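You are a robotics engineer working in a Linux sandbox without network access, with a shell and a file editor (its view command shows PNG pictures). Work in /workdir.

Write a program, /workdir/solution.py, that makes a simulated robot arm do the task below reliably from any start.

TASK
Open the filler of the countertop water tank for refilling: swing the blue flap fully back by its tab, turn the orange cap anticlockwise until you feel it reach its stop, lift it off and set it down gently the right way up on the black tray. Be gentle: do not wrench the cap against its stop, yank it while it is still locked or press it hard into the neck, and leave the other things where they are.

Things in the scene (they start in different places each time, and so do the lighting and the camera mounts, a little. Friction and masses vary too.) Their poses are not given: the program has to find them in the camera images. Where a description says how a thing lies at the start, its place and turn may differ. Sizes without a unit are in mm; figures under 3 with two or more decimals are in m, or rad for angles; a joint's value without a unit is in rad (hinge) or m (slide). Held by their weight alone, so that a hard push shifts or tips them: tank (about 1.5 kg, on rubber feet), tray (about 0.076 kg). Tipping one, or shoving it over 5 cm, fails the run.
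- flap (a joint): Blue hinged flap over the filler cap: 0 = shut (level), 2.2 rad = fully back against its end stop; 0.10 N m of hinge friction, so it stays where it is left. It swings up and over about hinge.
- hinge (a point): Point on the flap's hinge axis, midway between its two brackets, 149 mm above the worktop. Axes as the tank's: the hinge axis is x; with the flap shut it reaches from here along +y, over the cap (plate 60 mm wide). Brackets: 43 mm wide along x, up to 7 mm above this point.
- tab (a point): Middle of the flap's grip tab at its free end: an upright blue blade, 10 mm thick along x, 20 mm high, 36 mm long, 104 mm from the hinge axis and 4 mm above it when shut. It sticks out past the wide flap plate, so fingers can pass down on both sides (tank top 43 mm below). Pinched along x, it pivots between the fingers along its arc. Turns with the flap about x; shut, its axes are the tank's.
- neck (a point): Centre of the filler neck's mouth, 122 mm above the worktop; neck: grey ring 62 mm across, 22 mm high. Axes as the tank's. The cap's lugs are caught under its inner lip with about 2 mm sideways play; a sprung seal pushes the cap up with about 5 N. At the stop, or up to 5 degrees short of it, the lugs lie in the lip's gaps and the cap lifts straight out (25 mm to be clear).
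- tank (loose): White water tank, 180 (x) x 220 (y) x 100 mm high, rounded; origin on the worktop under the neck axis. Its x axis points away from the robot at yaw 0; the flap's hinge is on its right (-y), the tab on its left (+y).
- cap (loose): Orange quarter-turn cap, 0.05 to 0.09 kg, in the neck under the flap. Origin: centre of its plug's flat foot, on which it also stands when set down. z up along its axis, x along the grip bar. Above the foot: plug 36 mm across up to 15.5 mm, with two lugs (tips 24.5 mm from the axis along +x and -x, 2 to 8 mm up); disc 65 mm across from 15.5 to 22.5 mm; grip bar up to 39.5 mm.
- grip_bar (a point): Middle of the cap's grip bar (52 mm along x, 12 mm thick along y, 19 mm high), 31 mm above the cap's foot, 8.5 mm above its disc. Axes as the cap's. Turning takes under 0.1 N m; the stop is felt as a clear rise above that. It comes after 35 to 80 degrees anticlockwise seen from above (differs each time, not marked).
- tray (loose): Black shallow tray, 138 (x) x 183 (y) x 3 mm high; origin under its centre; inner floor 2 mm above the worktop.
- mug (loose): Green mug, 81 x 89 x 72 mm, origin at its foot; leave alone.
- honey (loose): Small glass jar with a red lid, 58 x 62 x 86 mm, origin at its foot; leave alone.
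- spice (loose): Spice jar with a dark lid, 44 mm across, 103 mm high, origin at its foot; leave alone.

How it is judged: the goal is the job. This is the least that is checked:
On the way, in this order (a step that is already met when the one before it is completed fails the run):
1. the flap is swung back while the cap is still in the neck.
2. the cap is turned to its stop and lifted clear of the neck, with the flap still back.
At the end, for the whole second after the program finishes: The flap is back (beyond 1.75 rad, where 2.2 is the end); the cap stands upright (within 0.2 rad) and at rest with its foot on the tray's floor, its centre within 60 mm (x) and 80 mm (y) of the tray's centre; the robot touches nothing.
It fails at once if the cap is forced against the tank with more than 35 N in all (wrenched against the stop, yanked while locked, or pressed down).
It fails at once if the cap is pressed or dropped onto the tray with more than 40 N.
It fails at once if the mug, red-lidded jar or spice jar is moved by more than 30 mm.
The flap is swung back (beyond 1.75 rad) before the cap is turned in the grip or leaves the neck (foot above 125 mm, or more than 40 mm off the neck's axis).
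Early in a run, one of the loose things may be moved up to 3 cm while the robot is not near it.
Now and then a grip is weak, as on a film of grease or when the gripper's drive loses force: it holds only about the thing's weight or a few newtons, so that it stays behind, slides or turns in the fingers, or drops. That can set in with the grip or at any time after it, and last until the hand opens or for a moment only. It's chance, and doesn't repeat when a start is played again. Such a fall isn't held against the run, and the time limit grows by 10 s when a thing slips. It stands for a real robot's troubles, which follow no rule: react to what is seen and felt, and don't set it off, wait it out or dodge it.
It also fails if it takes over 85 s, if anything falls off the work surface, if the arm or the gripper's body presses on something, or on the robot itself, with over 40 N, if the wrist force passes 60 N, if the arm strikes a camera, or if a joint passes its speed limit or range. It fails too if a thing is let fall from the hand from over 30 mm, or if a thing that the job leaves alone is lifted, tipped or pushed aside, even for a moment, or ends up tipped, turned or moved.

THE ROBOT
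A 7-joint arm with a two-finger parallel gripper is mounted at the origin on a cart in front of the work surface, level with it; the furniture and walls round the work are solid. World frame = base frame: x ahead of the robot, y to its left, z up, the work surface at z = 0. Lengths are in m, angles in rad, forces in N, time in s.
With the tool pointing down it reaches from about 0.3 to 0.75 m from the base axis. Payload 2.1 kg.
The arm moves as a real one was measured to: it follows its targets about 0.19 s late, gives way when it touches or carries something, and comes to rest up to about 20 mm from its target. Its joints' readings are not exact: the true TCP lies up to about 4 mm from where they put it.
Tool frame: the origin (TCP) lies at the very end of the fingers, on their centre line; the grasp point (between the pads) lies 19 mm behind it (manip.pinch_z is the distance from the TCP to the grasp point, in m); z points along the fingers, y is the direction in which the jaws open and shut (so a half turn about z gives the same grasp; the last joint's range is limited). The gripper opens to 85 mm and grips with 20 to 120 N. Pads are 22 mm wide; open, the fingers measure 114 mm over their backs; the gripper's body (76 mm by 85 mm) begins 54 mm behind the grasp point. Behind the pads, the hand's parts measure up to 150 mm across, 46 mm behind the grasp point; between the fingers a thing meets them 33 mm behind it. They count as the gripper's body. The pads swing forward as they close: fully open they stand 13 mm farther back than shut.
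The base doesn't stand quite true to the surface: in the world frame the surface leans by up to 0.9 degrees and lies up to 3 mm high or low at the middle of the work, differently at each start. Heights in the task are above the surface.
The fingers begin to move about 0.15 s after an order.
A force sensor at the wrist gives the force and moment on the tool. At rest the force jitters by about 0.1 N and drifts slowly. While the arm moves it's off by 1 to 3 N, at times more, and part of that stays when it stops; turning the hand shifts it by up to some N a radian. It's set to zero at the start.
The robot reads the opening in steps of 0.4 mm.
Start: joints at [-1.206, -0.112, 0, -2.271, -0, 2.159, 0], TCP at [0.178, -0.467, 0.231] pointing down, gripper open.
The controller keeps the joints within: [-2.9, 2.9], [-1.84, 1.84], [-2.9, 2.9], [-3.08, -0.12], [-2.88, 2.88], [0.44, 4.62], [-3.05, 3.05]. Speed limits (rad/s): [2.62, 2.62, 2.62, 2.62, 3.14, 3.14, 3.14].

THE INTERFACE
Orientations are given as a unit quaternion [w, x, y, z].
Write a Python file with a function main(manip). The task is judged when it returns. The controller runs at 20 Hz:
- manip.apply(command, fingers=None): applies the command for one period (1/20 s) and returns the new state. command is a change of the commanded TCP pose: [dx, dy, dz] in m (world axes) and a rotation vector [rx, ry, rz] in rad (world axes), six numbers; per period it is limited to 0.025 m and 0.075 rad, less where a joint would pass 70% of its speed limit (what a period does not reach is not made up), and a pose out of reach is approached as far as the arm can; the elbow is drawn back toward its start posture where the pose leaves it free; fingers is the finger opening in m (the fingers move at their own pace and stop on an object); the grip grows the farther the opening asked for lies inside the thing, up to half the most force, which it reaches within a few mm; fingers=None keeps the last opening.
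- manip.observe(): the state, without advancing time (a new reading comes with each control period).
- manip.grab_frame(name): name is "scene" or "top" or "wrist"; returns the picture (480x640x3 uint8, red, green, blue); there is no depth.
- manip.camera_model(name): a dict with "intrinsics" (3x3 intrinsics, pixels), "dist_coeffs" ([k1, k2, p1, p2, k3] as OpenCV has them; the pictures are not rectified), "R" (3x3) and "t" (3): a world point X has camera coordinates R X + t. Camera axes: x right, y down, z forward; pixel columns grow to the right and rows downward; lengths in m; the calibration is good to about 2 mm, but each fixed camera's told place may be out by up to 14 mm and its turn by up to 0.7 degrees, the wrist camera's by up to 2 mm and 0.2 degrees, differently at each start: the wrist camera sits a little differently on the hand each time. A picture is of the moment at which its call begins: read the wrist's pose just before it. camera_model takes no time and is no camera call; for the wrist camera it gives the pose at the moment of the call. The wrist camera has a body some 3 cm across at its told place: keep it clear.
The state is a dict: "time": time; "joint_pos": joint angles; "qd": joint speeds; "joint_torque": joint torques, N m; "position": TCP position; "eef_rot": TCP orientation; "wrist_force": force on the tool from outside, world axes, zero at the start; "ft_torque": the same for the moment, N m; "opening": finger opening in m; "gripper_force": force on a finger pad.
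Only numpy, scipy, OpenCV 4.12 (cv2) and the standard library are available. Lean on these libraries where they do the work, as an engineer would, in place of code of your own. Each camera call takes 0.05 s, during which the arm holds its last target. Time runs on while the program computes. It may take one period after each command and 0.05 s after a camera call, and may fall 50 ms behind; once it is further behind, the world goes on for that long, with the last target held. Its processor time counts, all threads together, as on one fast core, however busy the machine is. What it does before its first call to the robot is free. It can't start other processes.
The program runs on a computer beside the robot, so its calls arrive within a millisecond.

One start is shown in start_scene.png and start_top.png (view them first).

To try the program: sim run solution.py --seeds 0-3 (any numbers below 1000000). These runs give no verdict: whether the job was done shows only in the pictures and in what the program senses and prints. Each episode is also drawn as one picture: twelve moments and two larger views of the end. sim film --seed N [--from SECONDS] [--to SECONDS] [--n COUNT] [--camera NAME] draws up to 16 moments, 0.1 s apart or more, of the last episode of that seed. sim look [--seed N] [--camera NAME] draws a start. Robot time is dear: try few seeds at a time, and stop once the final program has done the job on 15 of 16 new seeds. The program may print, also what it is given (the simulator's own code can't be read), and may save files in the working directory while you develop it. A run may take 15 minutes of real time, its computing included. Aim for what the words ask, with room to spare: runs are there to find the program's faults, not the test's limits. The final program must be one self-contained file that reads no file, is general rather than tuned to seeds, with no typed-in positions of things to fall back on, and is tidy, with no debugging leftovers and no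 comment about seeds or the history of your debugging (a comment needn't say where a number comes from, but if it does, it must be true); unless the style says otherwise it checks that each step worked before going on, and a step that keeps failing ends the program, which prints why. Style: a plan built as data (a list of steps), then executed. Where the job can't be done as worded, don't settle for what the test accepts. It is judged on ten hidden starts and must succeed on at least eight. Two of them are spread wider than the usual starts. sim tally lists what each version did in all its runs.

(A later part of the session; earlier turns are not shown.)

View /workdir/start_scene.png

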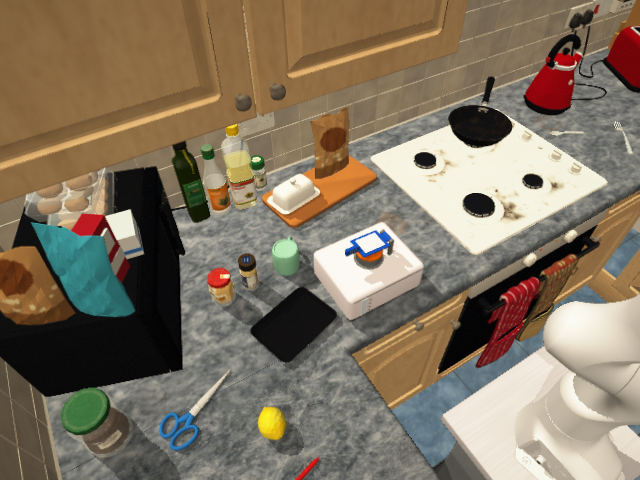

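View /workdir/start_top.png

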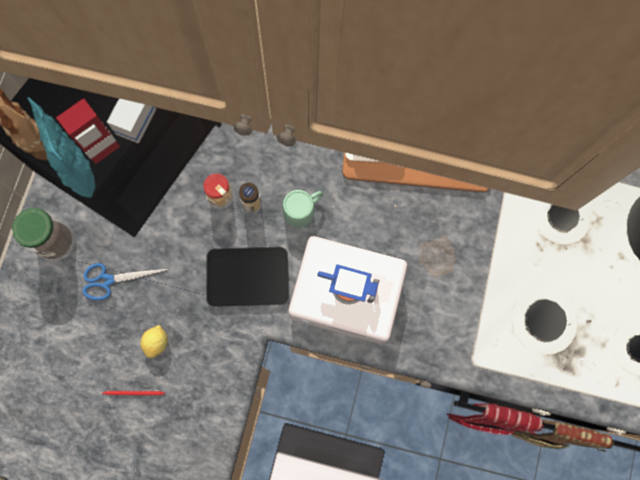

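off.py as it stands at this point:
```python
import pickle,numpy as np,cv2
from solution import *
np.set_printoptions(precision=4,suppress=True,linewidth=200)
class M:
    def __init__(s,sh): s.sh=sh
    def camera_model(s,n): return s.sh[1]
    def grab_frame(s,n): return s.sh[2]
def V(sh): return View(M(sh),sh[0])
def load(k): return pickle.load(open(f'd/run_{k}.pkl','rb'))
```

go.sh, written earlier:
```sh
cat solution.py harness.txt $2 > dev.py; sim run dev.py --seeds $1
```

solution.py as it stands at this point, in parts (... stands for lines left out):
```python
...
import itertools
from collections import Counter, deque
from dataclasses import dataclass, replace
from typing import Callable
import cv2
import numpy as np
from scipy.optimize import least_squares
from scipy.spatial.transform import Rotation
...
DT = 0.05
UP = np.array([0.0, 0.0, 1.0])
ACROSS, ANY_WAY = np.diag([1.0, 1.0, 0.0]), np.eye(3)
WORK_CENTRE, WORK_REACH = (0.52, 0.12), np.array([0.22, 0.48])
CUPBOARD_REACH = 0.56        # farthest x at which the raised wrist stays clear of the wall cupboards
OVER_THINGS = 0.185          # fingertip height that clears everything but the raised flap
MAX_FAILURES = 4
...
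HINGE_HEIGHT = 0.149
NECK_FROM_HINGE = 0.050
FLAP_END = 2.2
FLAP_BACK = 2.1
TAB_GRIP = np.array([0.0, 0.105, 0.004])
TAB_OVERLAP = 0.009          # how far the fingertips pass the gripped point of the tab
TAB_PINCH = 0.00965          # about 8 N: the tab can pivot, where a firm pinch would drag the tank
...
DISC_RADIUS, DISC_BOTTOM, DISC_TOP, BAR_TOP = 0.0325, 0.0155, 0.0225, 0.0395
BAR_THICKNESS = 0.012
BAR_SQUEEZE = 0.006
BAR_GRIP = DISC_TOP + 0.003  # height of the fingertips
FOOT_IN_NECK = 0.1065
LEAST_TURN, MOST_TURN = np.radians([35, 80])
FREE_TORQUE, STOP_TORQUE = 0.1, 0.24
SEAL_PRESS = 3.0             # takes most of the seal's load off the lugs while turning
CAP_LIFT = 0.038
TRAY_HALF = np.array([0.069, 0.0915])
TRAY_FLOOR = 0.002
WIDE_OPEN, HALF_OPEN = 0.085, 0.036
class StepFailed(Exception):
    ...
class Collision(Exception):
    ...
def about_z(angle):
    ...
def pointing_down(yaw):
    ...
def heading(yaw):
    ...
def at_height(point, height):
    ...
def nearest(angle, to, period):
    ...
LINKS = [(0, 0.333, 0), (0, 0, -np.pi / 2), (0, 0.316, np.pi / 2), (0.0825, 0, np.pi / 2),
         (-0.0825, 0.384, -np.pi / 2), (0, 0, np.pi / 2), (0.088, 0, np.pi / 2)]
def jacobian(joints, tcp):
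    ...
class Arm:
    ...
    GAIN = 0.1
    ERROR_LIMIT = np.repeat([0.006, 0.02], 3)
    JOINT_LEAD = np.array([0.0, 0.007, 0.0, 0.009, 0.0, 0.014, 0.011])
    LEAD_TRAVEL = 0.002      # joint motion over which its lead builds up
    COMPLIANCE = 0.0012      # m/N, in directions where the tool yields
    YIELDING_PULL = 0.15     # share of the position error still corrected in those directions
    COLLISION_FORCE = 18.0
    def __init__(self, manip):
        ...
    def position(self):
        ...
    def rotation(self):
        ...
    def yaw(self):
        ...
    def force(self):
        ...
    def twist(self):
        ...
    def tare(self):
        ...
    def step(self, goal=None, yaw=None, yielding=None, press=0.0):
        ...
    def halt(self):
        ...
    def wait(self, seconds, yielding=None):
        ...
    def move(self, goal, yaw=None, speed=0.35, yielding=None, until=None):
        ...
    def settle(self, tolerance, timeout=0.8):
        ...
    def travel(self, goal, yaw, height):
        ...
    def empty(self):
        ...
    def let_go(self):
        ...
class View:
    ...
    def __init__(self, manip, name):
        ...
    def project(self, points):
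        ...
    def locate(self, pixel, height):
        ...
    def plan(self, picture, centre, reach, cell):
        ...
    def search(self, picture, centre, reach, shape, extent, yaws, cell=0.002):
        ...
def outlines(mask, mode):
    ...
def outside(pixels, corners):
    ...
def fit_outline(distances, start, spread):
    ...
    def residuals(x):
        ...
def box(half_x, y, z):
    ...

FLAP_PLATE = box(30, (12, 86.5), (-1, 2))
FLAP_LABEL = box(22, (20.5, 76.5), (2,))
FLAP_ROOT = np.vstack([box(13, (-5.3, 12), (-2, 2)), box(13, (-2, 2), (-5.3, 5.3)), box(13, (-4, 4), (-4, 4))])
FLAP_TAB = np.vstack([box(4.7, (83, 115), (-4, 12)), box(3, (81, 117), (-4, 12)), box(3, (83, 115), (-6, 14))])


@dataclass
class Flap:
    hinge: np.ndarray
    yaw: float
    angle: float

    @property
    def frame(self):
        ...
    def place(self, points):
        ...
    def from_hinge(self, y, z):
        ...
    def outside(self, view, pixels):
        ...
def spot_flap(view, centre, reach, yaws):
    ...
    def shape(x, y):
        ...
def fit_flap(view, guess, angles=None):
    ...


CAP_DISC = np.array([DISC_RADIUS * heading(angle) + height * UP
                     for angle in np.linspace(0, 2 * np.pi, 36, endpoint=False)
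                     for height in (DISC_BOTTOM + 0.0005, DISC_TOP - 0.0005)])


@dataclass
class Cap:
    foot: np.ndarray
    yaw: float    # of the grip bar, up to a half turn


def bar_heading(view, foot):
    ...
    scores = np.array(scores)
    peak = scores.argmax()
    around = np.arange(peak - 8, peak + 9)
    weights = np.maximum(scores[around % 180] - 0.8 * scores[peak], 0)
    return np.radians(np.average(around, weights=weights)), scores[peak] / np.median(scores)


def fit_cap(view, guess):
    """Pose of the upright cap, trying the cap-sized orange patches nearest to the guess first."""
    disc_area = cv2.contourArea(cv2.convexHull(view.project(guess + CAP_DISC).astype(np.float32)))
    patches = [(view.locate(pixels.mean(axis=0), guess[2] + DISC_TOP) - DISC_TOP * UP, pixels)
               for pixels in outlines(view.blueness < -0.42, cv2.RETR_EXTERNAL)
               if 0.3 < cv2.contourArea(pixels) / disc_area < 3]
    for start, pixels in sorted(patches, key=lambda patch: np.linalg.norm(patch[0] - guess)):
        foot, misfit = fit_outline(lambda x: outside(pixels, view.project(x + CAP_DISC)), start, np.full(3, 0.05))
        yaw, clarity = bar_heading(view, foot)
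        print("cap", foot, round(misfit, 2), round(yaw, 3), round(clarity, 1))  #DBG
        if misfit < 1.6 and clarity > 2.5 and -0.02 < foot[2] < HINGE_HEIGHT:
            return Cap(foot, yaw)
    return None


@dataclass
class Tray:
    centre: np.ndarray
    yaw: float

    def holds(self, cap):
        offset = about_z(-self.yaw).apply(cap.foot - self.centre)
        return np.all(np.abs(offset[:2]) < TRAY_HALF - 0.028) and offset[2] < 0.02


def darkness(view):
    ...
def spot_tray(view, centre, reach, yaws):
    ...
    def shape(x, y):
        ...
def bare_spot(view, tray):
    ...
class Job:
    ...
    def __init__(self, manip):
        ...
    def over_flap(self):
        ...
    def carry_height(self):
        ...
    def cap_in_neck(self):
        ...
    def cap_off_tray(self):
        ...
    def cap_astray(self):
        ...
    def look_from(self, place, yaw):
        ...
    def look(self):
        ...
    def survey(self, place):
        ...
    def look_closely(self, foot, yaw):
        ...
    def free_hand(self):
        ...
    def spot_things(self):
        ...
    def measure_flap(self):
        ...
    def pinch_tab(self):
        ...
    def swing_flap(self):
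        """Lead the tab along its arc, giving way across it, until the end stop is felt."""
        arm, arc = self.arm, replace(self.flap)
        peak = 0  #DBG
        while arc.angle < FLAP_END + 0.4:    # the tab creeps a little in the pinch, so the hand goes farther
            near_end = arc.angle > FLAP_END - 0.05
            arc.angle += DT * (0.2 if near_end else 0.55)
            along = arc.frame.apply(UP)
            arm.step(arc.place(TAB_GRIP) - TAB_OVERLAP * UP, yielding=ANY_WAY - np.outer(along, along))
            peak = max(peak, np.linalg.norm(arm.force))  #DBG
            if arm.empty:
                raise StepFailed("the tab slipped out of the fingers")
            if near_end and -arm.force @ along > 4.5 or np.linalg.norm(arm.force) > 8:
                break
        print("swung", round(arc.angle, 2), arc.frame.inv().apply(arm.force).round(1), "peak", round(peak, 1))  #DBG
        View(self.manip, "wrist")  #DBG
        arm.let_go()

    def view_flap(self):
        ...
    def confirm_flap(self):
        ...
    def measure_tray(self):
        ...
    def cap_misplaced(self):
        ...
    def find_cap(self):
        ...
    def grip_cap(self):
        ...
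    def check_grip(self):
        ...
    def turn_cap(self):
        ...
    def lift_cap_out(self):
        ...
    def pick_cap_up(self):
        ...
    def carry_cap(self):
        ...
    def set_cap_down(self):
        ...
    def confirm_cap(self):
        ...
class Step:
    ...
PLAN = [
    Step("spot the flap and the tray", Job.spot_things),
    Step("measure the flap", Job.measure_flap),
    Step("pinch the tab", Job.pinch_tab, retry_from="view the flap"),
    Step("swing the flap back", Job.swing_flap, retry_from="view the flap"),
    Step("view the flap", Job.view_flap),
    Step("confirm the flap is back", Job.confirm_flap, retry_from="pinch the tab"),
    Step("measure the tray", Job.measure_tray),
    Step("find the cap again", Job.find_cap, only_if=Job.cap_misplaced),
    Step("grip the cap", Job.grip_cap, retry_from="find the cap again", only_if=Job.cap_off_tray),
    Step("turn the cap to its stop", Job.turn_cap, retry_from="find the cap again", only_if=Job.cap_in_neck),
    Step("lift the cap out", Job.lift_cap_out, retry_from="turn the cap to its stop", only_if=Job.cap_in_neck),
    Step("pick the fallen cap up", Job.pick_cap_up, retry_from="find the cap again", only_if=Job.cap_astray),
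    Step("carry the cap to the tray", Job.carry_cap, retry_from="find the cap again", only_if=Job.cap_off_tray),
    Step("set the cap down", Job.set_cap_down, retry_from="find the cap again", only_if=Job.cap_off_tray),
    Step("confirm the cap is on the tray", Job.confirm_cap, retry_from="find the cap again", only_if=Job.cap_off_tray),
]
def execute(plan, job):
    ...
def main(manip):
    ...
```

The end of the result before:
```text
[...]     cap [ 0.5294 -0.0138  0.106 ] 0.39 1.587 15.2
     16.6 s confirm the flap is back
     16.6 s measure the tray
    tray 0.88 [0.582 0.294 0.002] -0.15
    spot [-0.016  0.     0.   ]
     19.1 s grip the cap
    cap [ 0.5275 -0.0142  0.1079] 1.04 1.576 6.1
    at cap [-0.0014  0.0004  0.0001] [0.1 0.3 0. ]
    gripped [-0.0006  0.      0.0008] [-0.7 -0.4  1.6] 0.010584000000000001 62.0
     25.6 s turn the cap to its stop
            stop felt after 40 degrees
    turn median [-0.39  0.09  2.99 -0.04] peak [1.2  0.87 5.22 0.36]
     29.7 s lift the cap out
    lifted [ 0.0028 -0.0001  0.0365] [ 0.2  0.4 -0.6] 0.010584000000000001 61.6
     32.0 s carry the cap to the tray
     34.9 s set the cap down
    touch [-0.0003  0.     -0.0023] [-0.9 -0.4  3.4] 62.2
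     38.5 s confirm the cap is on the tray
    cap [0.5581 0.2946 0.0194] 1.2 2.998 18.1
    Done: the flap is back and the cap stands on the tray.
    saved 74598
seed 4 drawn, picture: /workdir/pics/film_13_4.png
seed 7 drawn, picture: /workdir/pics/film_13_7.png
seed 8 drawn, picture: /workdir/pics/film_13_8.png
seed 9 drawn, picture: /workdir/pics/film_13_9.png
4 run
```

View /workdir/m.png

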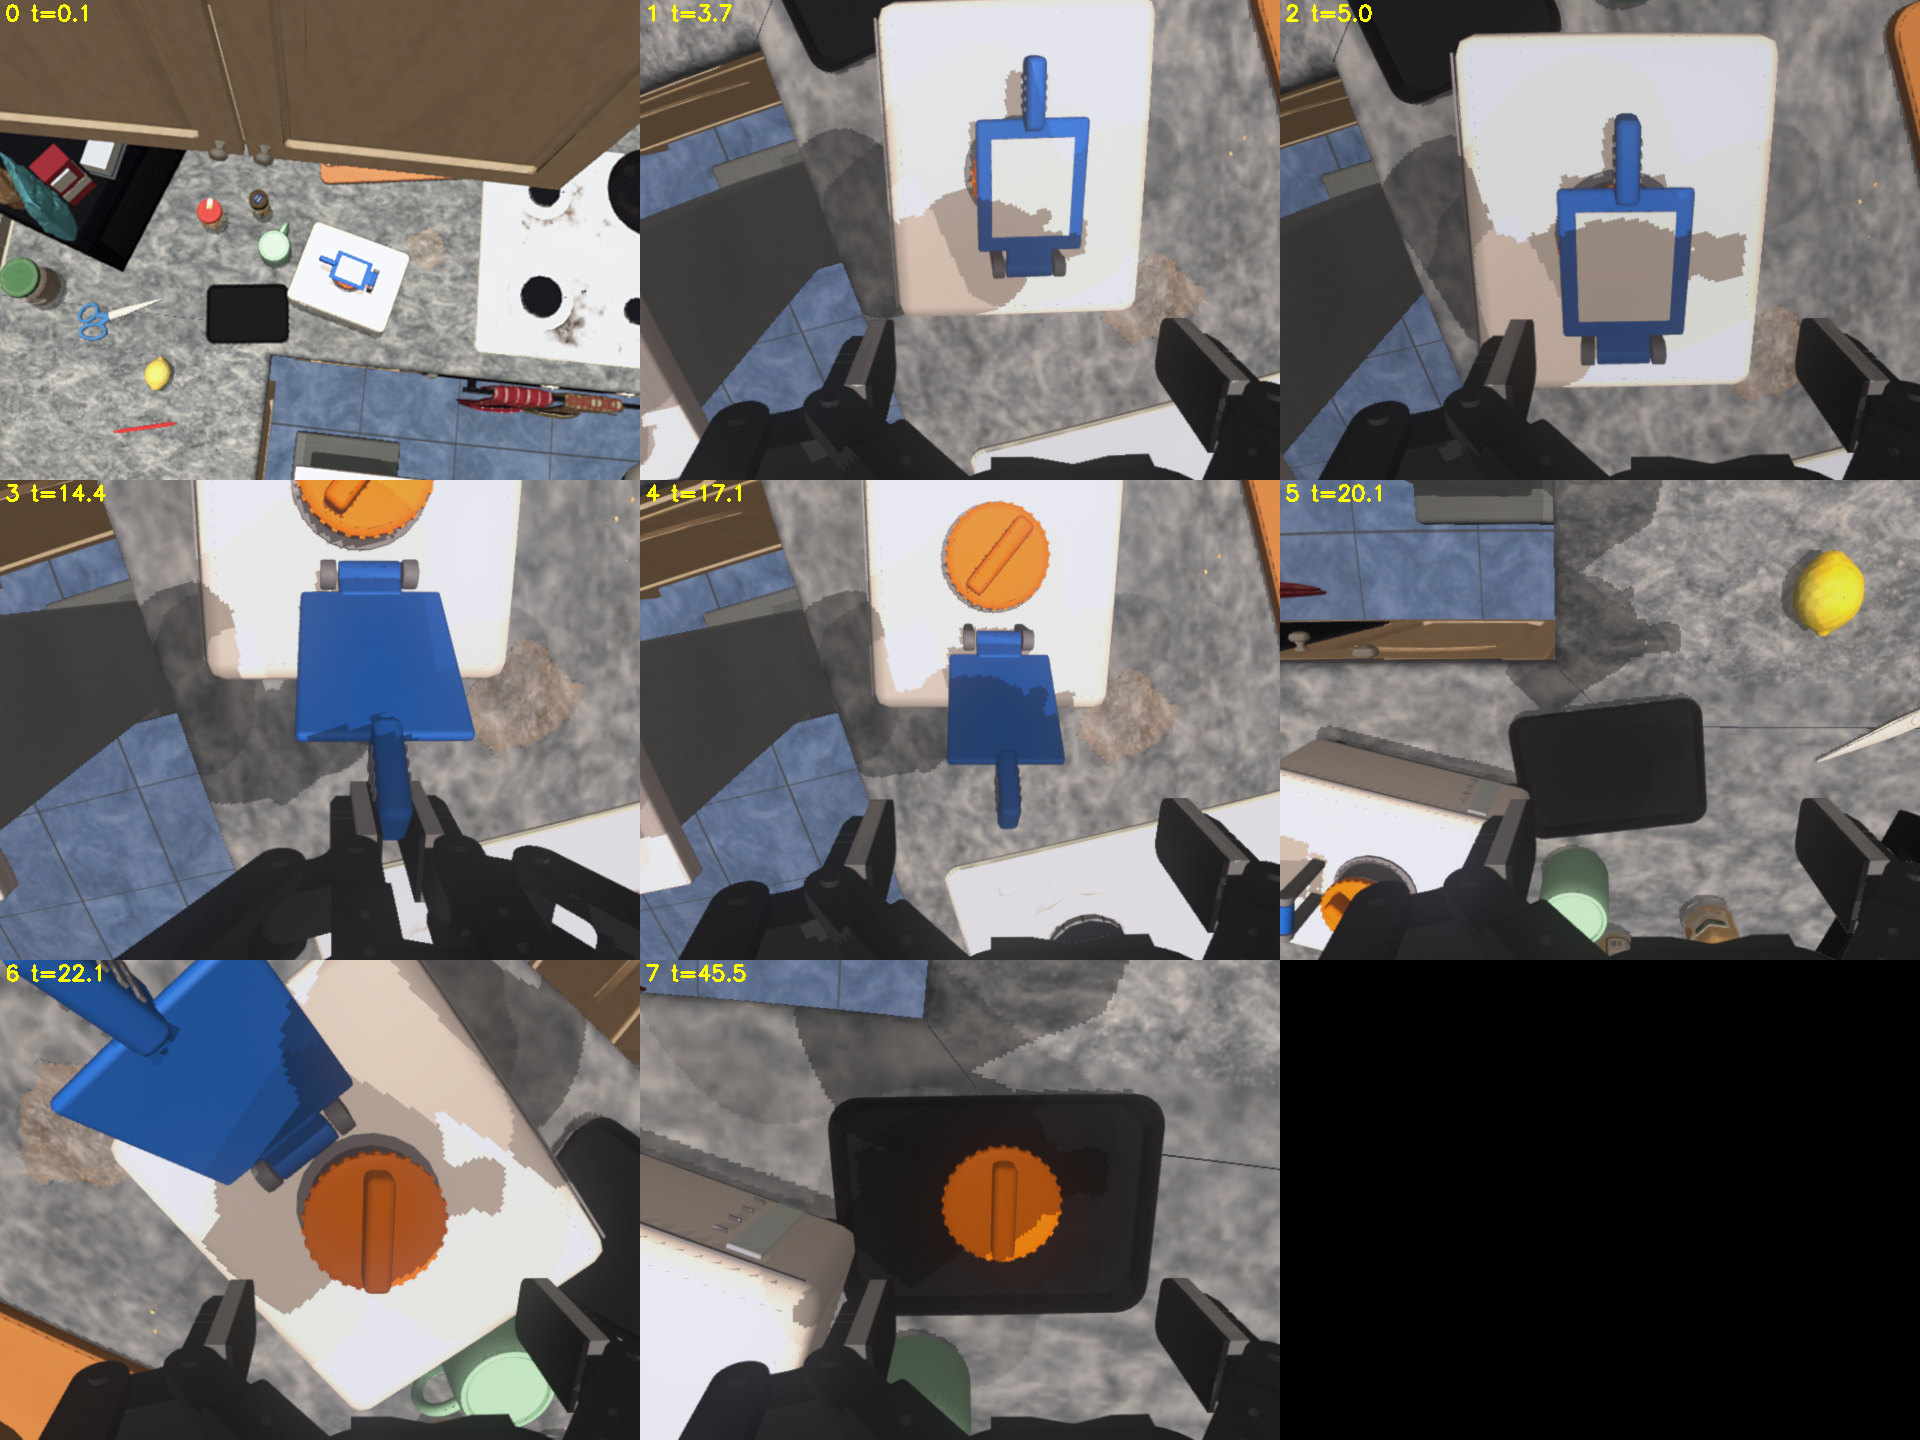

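```bash
cd /workdir; python3 - <<'E'
from off import *
out=[]
for k in (74598,39139,96651):
    l,s=load(k); v=V(s[-1]); m=(v.blueness<-.42)
    r,g,b=cv2.split(v.image); row=np.where(m.sum(1)>80)[0]; y=int(np.median(row)); x=np.where(m[y])[0][0]
    print(v.image[y,x-3:x+9].astype(int).tolist())
    im=v.image[:,:,::-1].astype(np.uint8).copy(); cv2.drawContours(im,cv2.findContours(m.astype(np.uint8),0,1)[0],-1,(0,255,0),1); out.append(im)
cv2.imwrite('m.png',np.hstack(out))
E
```

View /workdir/m.png

```text
[[136, 78, 56], [137, 77, 55], [144, 83, 56], [178, 110, 62], [197, 124, 64], [227, 136, 56], [247, 185, 39], [247, 206, 40], [247, 215, 47], [247, 220, 56], [247, 225, 66], [247, 229, 74]]
[[34, 31, 33], [34, 31, 33], [49, 35, 32], [112, 61, 31], [184, 91, 28], [202, 99, 26], [205, 101, 27], [205, 102, 27], [205, 102, 29], [207, 102, 29], [207, 102, 28], [206, 101, 26]]
[[48, 45, 48], [52, 46, 48], [103, 61, 46], [226, 114, 31], [245, 139, 19], [246, 146, 21], [246, 147, 18], [246, 148, 21], [246, 149, 20], [247, 150, 22], [247, 151, 21], [247, 151, 21]]
```

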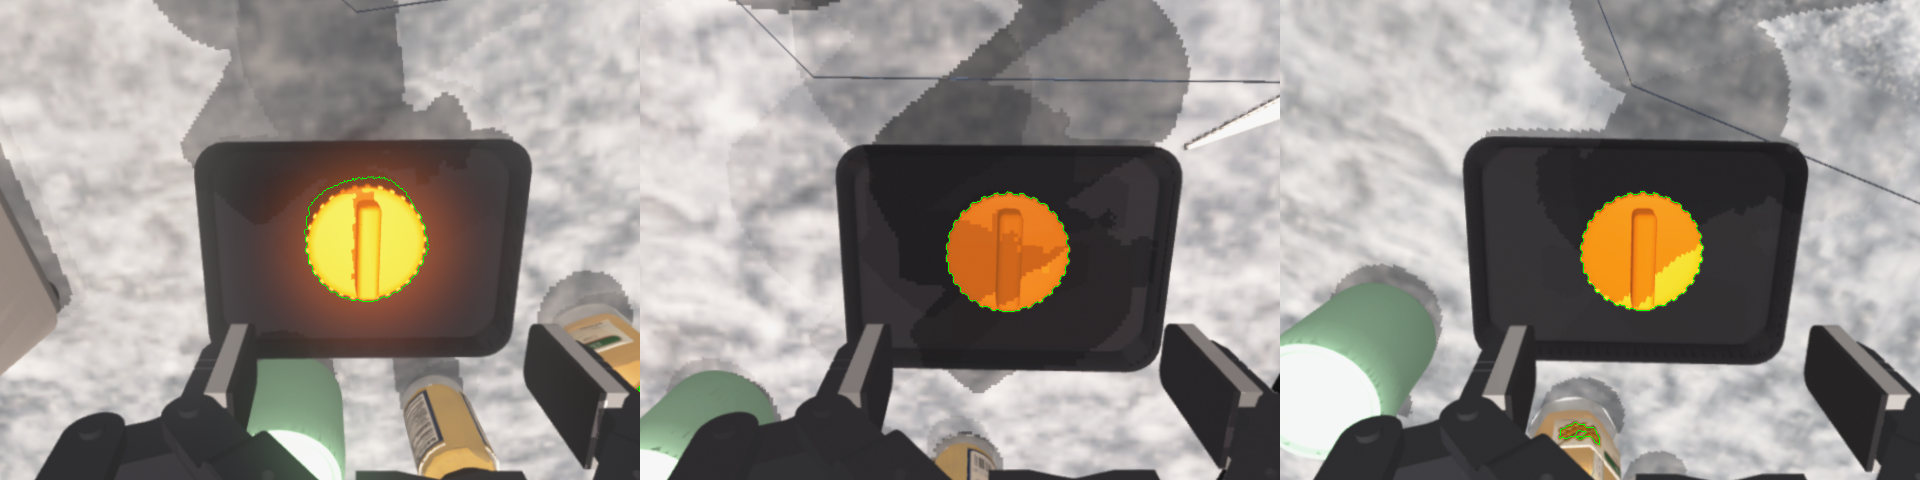

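```bash
cd /workdir; python3 - <<'E'
s=open('solution.py').read()
def rep(a,b):
    global s
    assert s.count(a)==1,a
    s=s.replace(a,b)
a=s.index("def fit_cap("); b=s.index("@dataclass\nclass Tray")
s=s[:a]+'''def fit_cap(view, guess):
    """Pose of the cap, or None if no orange patch fits an upright cap at about the guessed range."""
    disc_area = cv2.contourArea(cv2.convexHull(view.project(guess + CAP_DISC).astype(np.float32)))
    in_shade, in_glare = view.blueness < -0.42, view.image[..., 0] - view.image[..., 2] > 125
    fits = []
    for pixels in outlines(in_shade, cv2.RETR_EXTERNAL) + outlines(in_glare, cv2.RETR_EXTERNAL):
        if not 0.3 < cv2.contourArea(pixels) / disc_area < 3:
            continue
        start = view.locate(pixels.mean(axis=0), guess[2] + DISC_TOP) - DISC_TOP * UP
        foot, misfit = fit_outline(lambda x: outside(pixels, view.project(x + CAP_DISC)), start, np.full(3, 0.05))
        if misfit < 1.8 and -0.02 < foot[2] < HINGE_HEIGHT:
            fits.append((misfit, foot))
    for misfit, foot in sorted(fits, key=lambda fit: fit[0]):
        yaw, clarity = bar_heading(view, foot)
        print("cap", foot, [round(float(f[0]), 2) for f in fits], round(yaw, 3), round(clarity, 1))  #DBG
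        if clarity > 2.5:
            return Cap(foot, yaw)
    return None


'''+s[b:]
rep("else 0.11\n","else 0.085\n")
rep("and offset[2] < 0.02","and offset[2] < 0.025")
rep('''        View(self.manip, "wrist")  #DBG
''','')
open('solution.py','w').write(s)
E
python3 - <<'E'
from off import *
for k in (74598,39139,96651,76705,86477,44269):
    l,s=load(k); print(k)
    for i,z in ((4,.106),(-2,.106),(-1,0),(5,.05)):
        v=V(s[i]); fit_cap(v,v.locate([330,240],z))
E
cat > f1.txt <<'E'

_st={}
def _fault(s,f):
    if not s.log: return f
    r=s.log[-1][0]; p=r['position']
    for name,ask,trig in (('tab',TAB_PINCH,lambda: p[2]>.225),('drop',BAR_SQUEEZE,lambda: p[1]>.2 and p[2]>.15)):
        if name not in _st and f==ask and trig(): _st[name]=1; print('INJECT',name,r['time'])
        if _st.get(name)==1:
            if f==ask: return .02
            _st[name]=2
    return f
E
cat > f2.txt <<'E'

_st={}
def _fault(s,f):
    if not s.log: return f
    r=s.log[-1][0]; p=r['position']
    if f==BAR_SQUEEZE and 'z' not in _st: _st['z']=p[2]; _st['p']=p
    for name,ask,trig in (('stay',BAR_SQUEEZE,lambda: p[2]>_st['z']+.009),('drop',BAR_SQUEEZE,lambda: _st.get('stay')==2 and p[1]>_st['p'][1]+.045)):
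        if name not in _st and f==ask and trig(): _st[name]=1; print('INJECT',name,r['time'])
        if _st.get(name)==1:
            if f==ask: return .02
            _st[name]=2
    return f
E
sh go.sh 7 f1.txt; sh go.sh 9 f2.txt
```

```text
74598
cap [ 0.5294 -0.0138  0.106 ] [0.39, 0.48] 1.587 15.2
cap [ 0.5275 -0.0142  0.1079] [1.04] 1.576 6.1
cap [0.5642 0.2954 0.0062] [1.2, 0.76] 2.999 17.3
39139
cap [0.5446 0.0238 0.1059] [0.56, 0.51] 1.184 10.4
cap [0.5424 0.0255 0.1079] [0.96] 1.175 9.8
cap [0.5337 0.4102 0.0113] [0.76, 0.8] -0.006 7.9
96651
cap [ 0.4947 -0.0556  0.1111] [0.54, 0.57] 0.921 17.4
cap [ 0.4929 -0.0542  0.113 ] [0.96] 0.918 9.2
cap [0.5235 0.3414 0.0096] [0.82, 0.79] 0.353 11.8
cap [ 0.7478  0.357  -0.0183] [1.05, 0.68] 1.81 1.9
cap [0.7093 0.3525 0.0197] [1.05, 0.68] 1.758 1.7
76705
cap [0.5401 0.0859 0.108 ] [0.51, 0.59] 1.194 11.6
cap [0.5372 0.0875 0.1101] [0.98, 1.72] 1.189 4.0
cap [0.5214 0.4009 0.0046] [0.75, 0.72] 3.098 9.0
cap [ 0.755   0.4157 -0.0165] [0.95, 0.88] 0.267 1.7
cap [0.7265 0.4123 0.0064] [0.95, 0.88] 0.365 1.8
86477
cap [0.567  0.0913 0.1079] [0.47, 0.49] 0.628 16.5
cap [0.5641 0.0934 0.1088] [1.12] 0.634 16.9
cap [0.4805 0.3007 0.0016] [0.73, 0.69] 0.095 16.7
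44269
cap [ 0.5398 -0.0556  0.1017] [0.57, 0.57] 0.656 31.3
cap [ 0.5379 -0.0553  0.1035] [0.9, 0.98] 0.653 5.0
cap [0.5241 0.3722 0.0072] [0.78, 0.78] 3.093 23.5
cap [ 0.7186  0.3042 -0.0021] [0.7] 2.991 1.7
seed 7: ran (62.0 s)
  peaks (forces smoothed over 0.04 s; joint_speed as a share of its limit): {'wrist_N': 6.61, 'joint_speed': 0.33}
  printed:
      0.0 s spot the flap and the tray
    tray 0.89 [0.558 0.42  0.002] 0.0
      0.1 s measure the flap
    flap [ 0.5344 -0.0238  0.1514 -0.1782  0.112 ] 0.3902055985635755
    flap [ 0.5335 -0.0232  0.1513 -0.1775  0.1148] 0.6076794448215992
      4.8 s pinch the tab
    at tab [ 0.0026 -0.001  -0.0017]
    pinch 0.009828 11.3 [-1.4  0.1 -2.2]
      9.3 s swing the flap back
    INJECT tab 11.0
            failed: the tab slipped out of the fingers
     11.3 s view the flap
    flap [ 0.5343 -0.0283  0.1487 -0.1701  0.9416] 0.7578131112980557
     14.1 s confirm the flap is back
            failed: the flap is only at 0.94 rad
     14.1 s pinch the tab
    at tab [ 0.0002 -0.0006 -0.0024]
    pinch 0.009828 12.9 [ 0.4  0.3 -3.6]
     18.0 s swing the flap back
    swung 2.34 [-1.   1.  -6.1] peak 6.3
     22.2 s view the flap
    flap [ 0.5349 -0.0261  0.1476 -0.1853  2.2394] 0.4000479368706209
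    cap [0.5446 0.0238 0.1062] [0.6, 0.57] 1.191 14.9
     23.7 s confirm the flap is back
     23.7 s measure the tray
    tray 0.84 [0.552 0.411 0.002] 0.0
    spot [-0.016  0.     0.   ]
     26.6 s grip the cap
    cap [0.5424 0.0256 0.1079] [0.94] 1.18 9.2
    at cap [-0.0014  0.0004  0.0003] [ 0.1 -0.   0. ]
    gripped [-0.001   0.0007 -0.0007] [-1.4 -0.1  0.6] 0.010584000000000001 60.7
     33.6 s turn the cap to its stop
            stop felt after 44 degrees
    turn median [-0.43 -0.04  2.76 -0.04] peak [1.48 1.76 3.95 0.26]
     39.2 s lift the cap out
    lifted [ 0.0004 -0.      0.0371] [-0.2  0.7 -0.8] 0.011340000000000001 19.6
     41.6 s carry the cap to the tray
    INJECT drop 42.6
            failed: the cap fell from the fingers
     43.0 s find the cap again
    cap [0.5206 0.2812 0.0042] [0.38, 0.41] 2.756 9.5
     45.5 s grip the cap
    cap [0.5188 0.2817 0.0035] [0.75, 0.78] 2.768 6.5
    at cap [-0.0008 -0.0005 -0.0006] [0.3 0.1 0.1]
    gripped [ 0.0004 -0.0002 -0.0004] [-0.  -0.2 -0.6] 0.010206000000000002 61.8
     52.5 s pick the fallen cap up
     54.0 s carry the cap to the tray
     56.5 s set the cap down
    touch [-0.0015 -0.0013  0.004 ] [-1.7 -1.3  3.7] 63.0
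     59.4 s confirm the cap is on the tray
    cap [0.5346 0.4098 0.0112] [0.74, 0.83] 0.004 8.3
    Done: the flap is back and the cap stands on the tray.
    saved 39139
seed 7 drawn, picture: /workdir/pics/film_14_7.png
1 run
seed 9: stopped at 66.55 s: the arm or the gripper's body pressed on something with over 40 N (arm wrist2 on wall_left_c0) (66.55 s, 0.06 s of it while the program computed)
  peaks (forces smoothed over 0.04 s; joint_speed as a share of its limit): {'wrist_N': 10.79, 'joint_speed': 0.51}
  printed:
      0.0 s spot the flap and the tray
    tray 0.88 [0.567 0.288 0.002] -0.1
      0.1 s measure the flap
    flap [ 0.5359 -0.0621  0.1533  0.15    0.193 ] 0.4849039346745343
    flap [ 0.5352 -0.0625  0.1526  0.1467  0.193 ] 0.6992800935192633
      4.6 s pinch the tab
    at tab [0.0022 0.0002 0.0017]
    pinch 0.009828 8.5 [-0.5 -0.1  1.2]
      9.2 s swing the flap back
    swung 2.39 [-1.5  0.3 -5.4] peak 5.6
     14.9 s view the flap
    flap [ 0.5371 -0.0641  0.1497  0.1612  2.2213] 0.42975848566109676
    cap [ 0.5294 -0.0138  0.1059] [0.41, 0.47] 1.585 16.2
     16.6 s confirm the flap is back
     16.6 s measure the tray
    tray 0.88 [0.582 0.294 0.002] -0.15
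    spot [-0.016  0.     0.   ]
     19.1 s grip the cap
    cap [ 0.5275 -0.0142  0.1078] [1.05] 1.576 6.0
    at cap [-0.0014  0.0004  0.0001] [-0.   0.  -0.1]
    gripped [-0.0007  0.      0.0009] [-0.7 -0.2  1.8] 0.010584000000000001 62.1
     25.5 s turn the cap to its stop
            failed: no firm grip on the bar (12.1 mm, 7 N)
     28.8 s find the cap again
    cap [ 0.5277 -0.01    0.1111] [0.97] 2.152 3.8
     30.3 s grip the cap
    cap [ 0.528  -0.0103  0.1106] [0.9] 2.152 4.3
    at cap [ 0.002   0.0002 -0.0013] [-0.6 -0.2  0.6]
    gripped [ 0.0006 -0.0011  0.    ] [ 0.9 -1.5 -1.2] 0.010206000000000002 61.5
     35.0 s turn the cap to its stop
            stop felt after 40 degrees
    turn median [-0.83 -0.41  2.54 -0.12] peak [2.64 1.59 4.75 0.31]
     37.5 s lift the cap out
    INJECT stay 38.5
    lifted [-0.0005 -0.0004  0.0214] [ 0.4  0.3 -0. ] 0.020034 0.0
            failed: the cap stayed behind
     38.9 s turn the cap to its stop
            failed: no firm grip on the bar (20.0 mm, 0 N)
     38.9 s find the cap again
    cap [ 0.5275 -0.0125  0.1105] [0.94] 2.273 3.9
     40.9 s grip the cap
    cap [ 0.5275 -0.0126  0.1103] [0.87] 2.273 3.8
    at cap [-0.0014  0.0002 -0.0011] [-2.6 -0.2  3.2]
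    gripped [ 0.001  -0.001   0.0009] [ 0.  -0.3 -0.2] 0.010584000000000001 59.6
     44.6 s turn the cap to its stop
            stop felt after 42 degrees
    turn median [-0.84 -0.38  0.95 -0.1 ] peak [1.83 1.81 2.22 0.33]
     45.7 s lift the cap out
    lifted [ 0.0073 -0.0013  0.0331] [ 2.3  0.4 -3.7] 0.010584000000000001 58.9
     47.8 s carry the cap to the tray
    INJECT drop 48.35
            failed: the cap fell from the fingers
     48.7 s find the cap again
    cap [0.4956 0.3489 0.0246] [1.37, 1.61] 2.23 1.8
    cap [0.4969 0.352  0.0195] [1.37, 1.61] 2.254 1.7
    cap [0.4991 0.3632 0.0033] [1.01, 0.49, 0.5] 2.462 2.1
    cap [ 0.5002  0.3647 -0.0027] [1.01, 0.49, 0.5] 2.467 2.1
    cap [ 0.719   0.4656 -0.0184] [1.01, 0.49, 0.5] 0.447 2.4
            failed: the cap is nowhere to be seen standing upright
     55.0 s find the cap again
    cap [0.4973 0.3617 0.0081] [1.21, 0.73, 0.56] 2.432 3.6
     56.5 s grip the cap
            failed: the cap is not where it was seen
     58.8 s find the cap again
    cap [0.4985 0.3634 0.0016] [1.34, 1.23] 2.403 4.2
     60.9 s grip the cap
            failed: the cap is not where it was seen
     63.1 s find the cap again
    cap [ 0.7367  0.4501 -0.019 ] [1.05, 1.32, 1.14] 0.474 2.7
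     65.4 s grip the cap
    saved 74598
seed 9 drawn, picture: /workdir/pics/film_15_9.png
1 run
```

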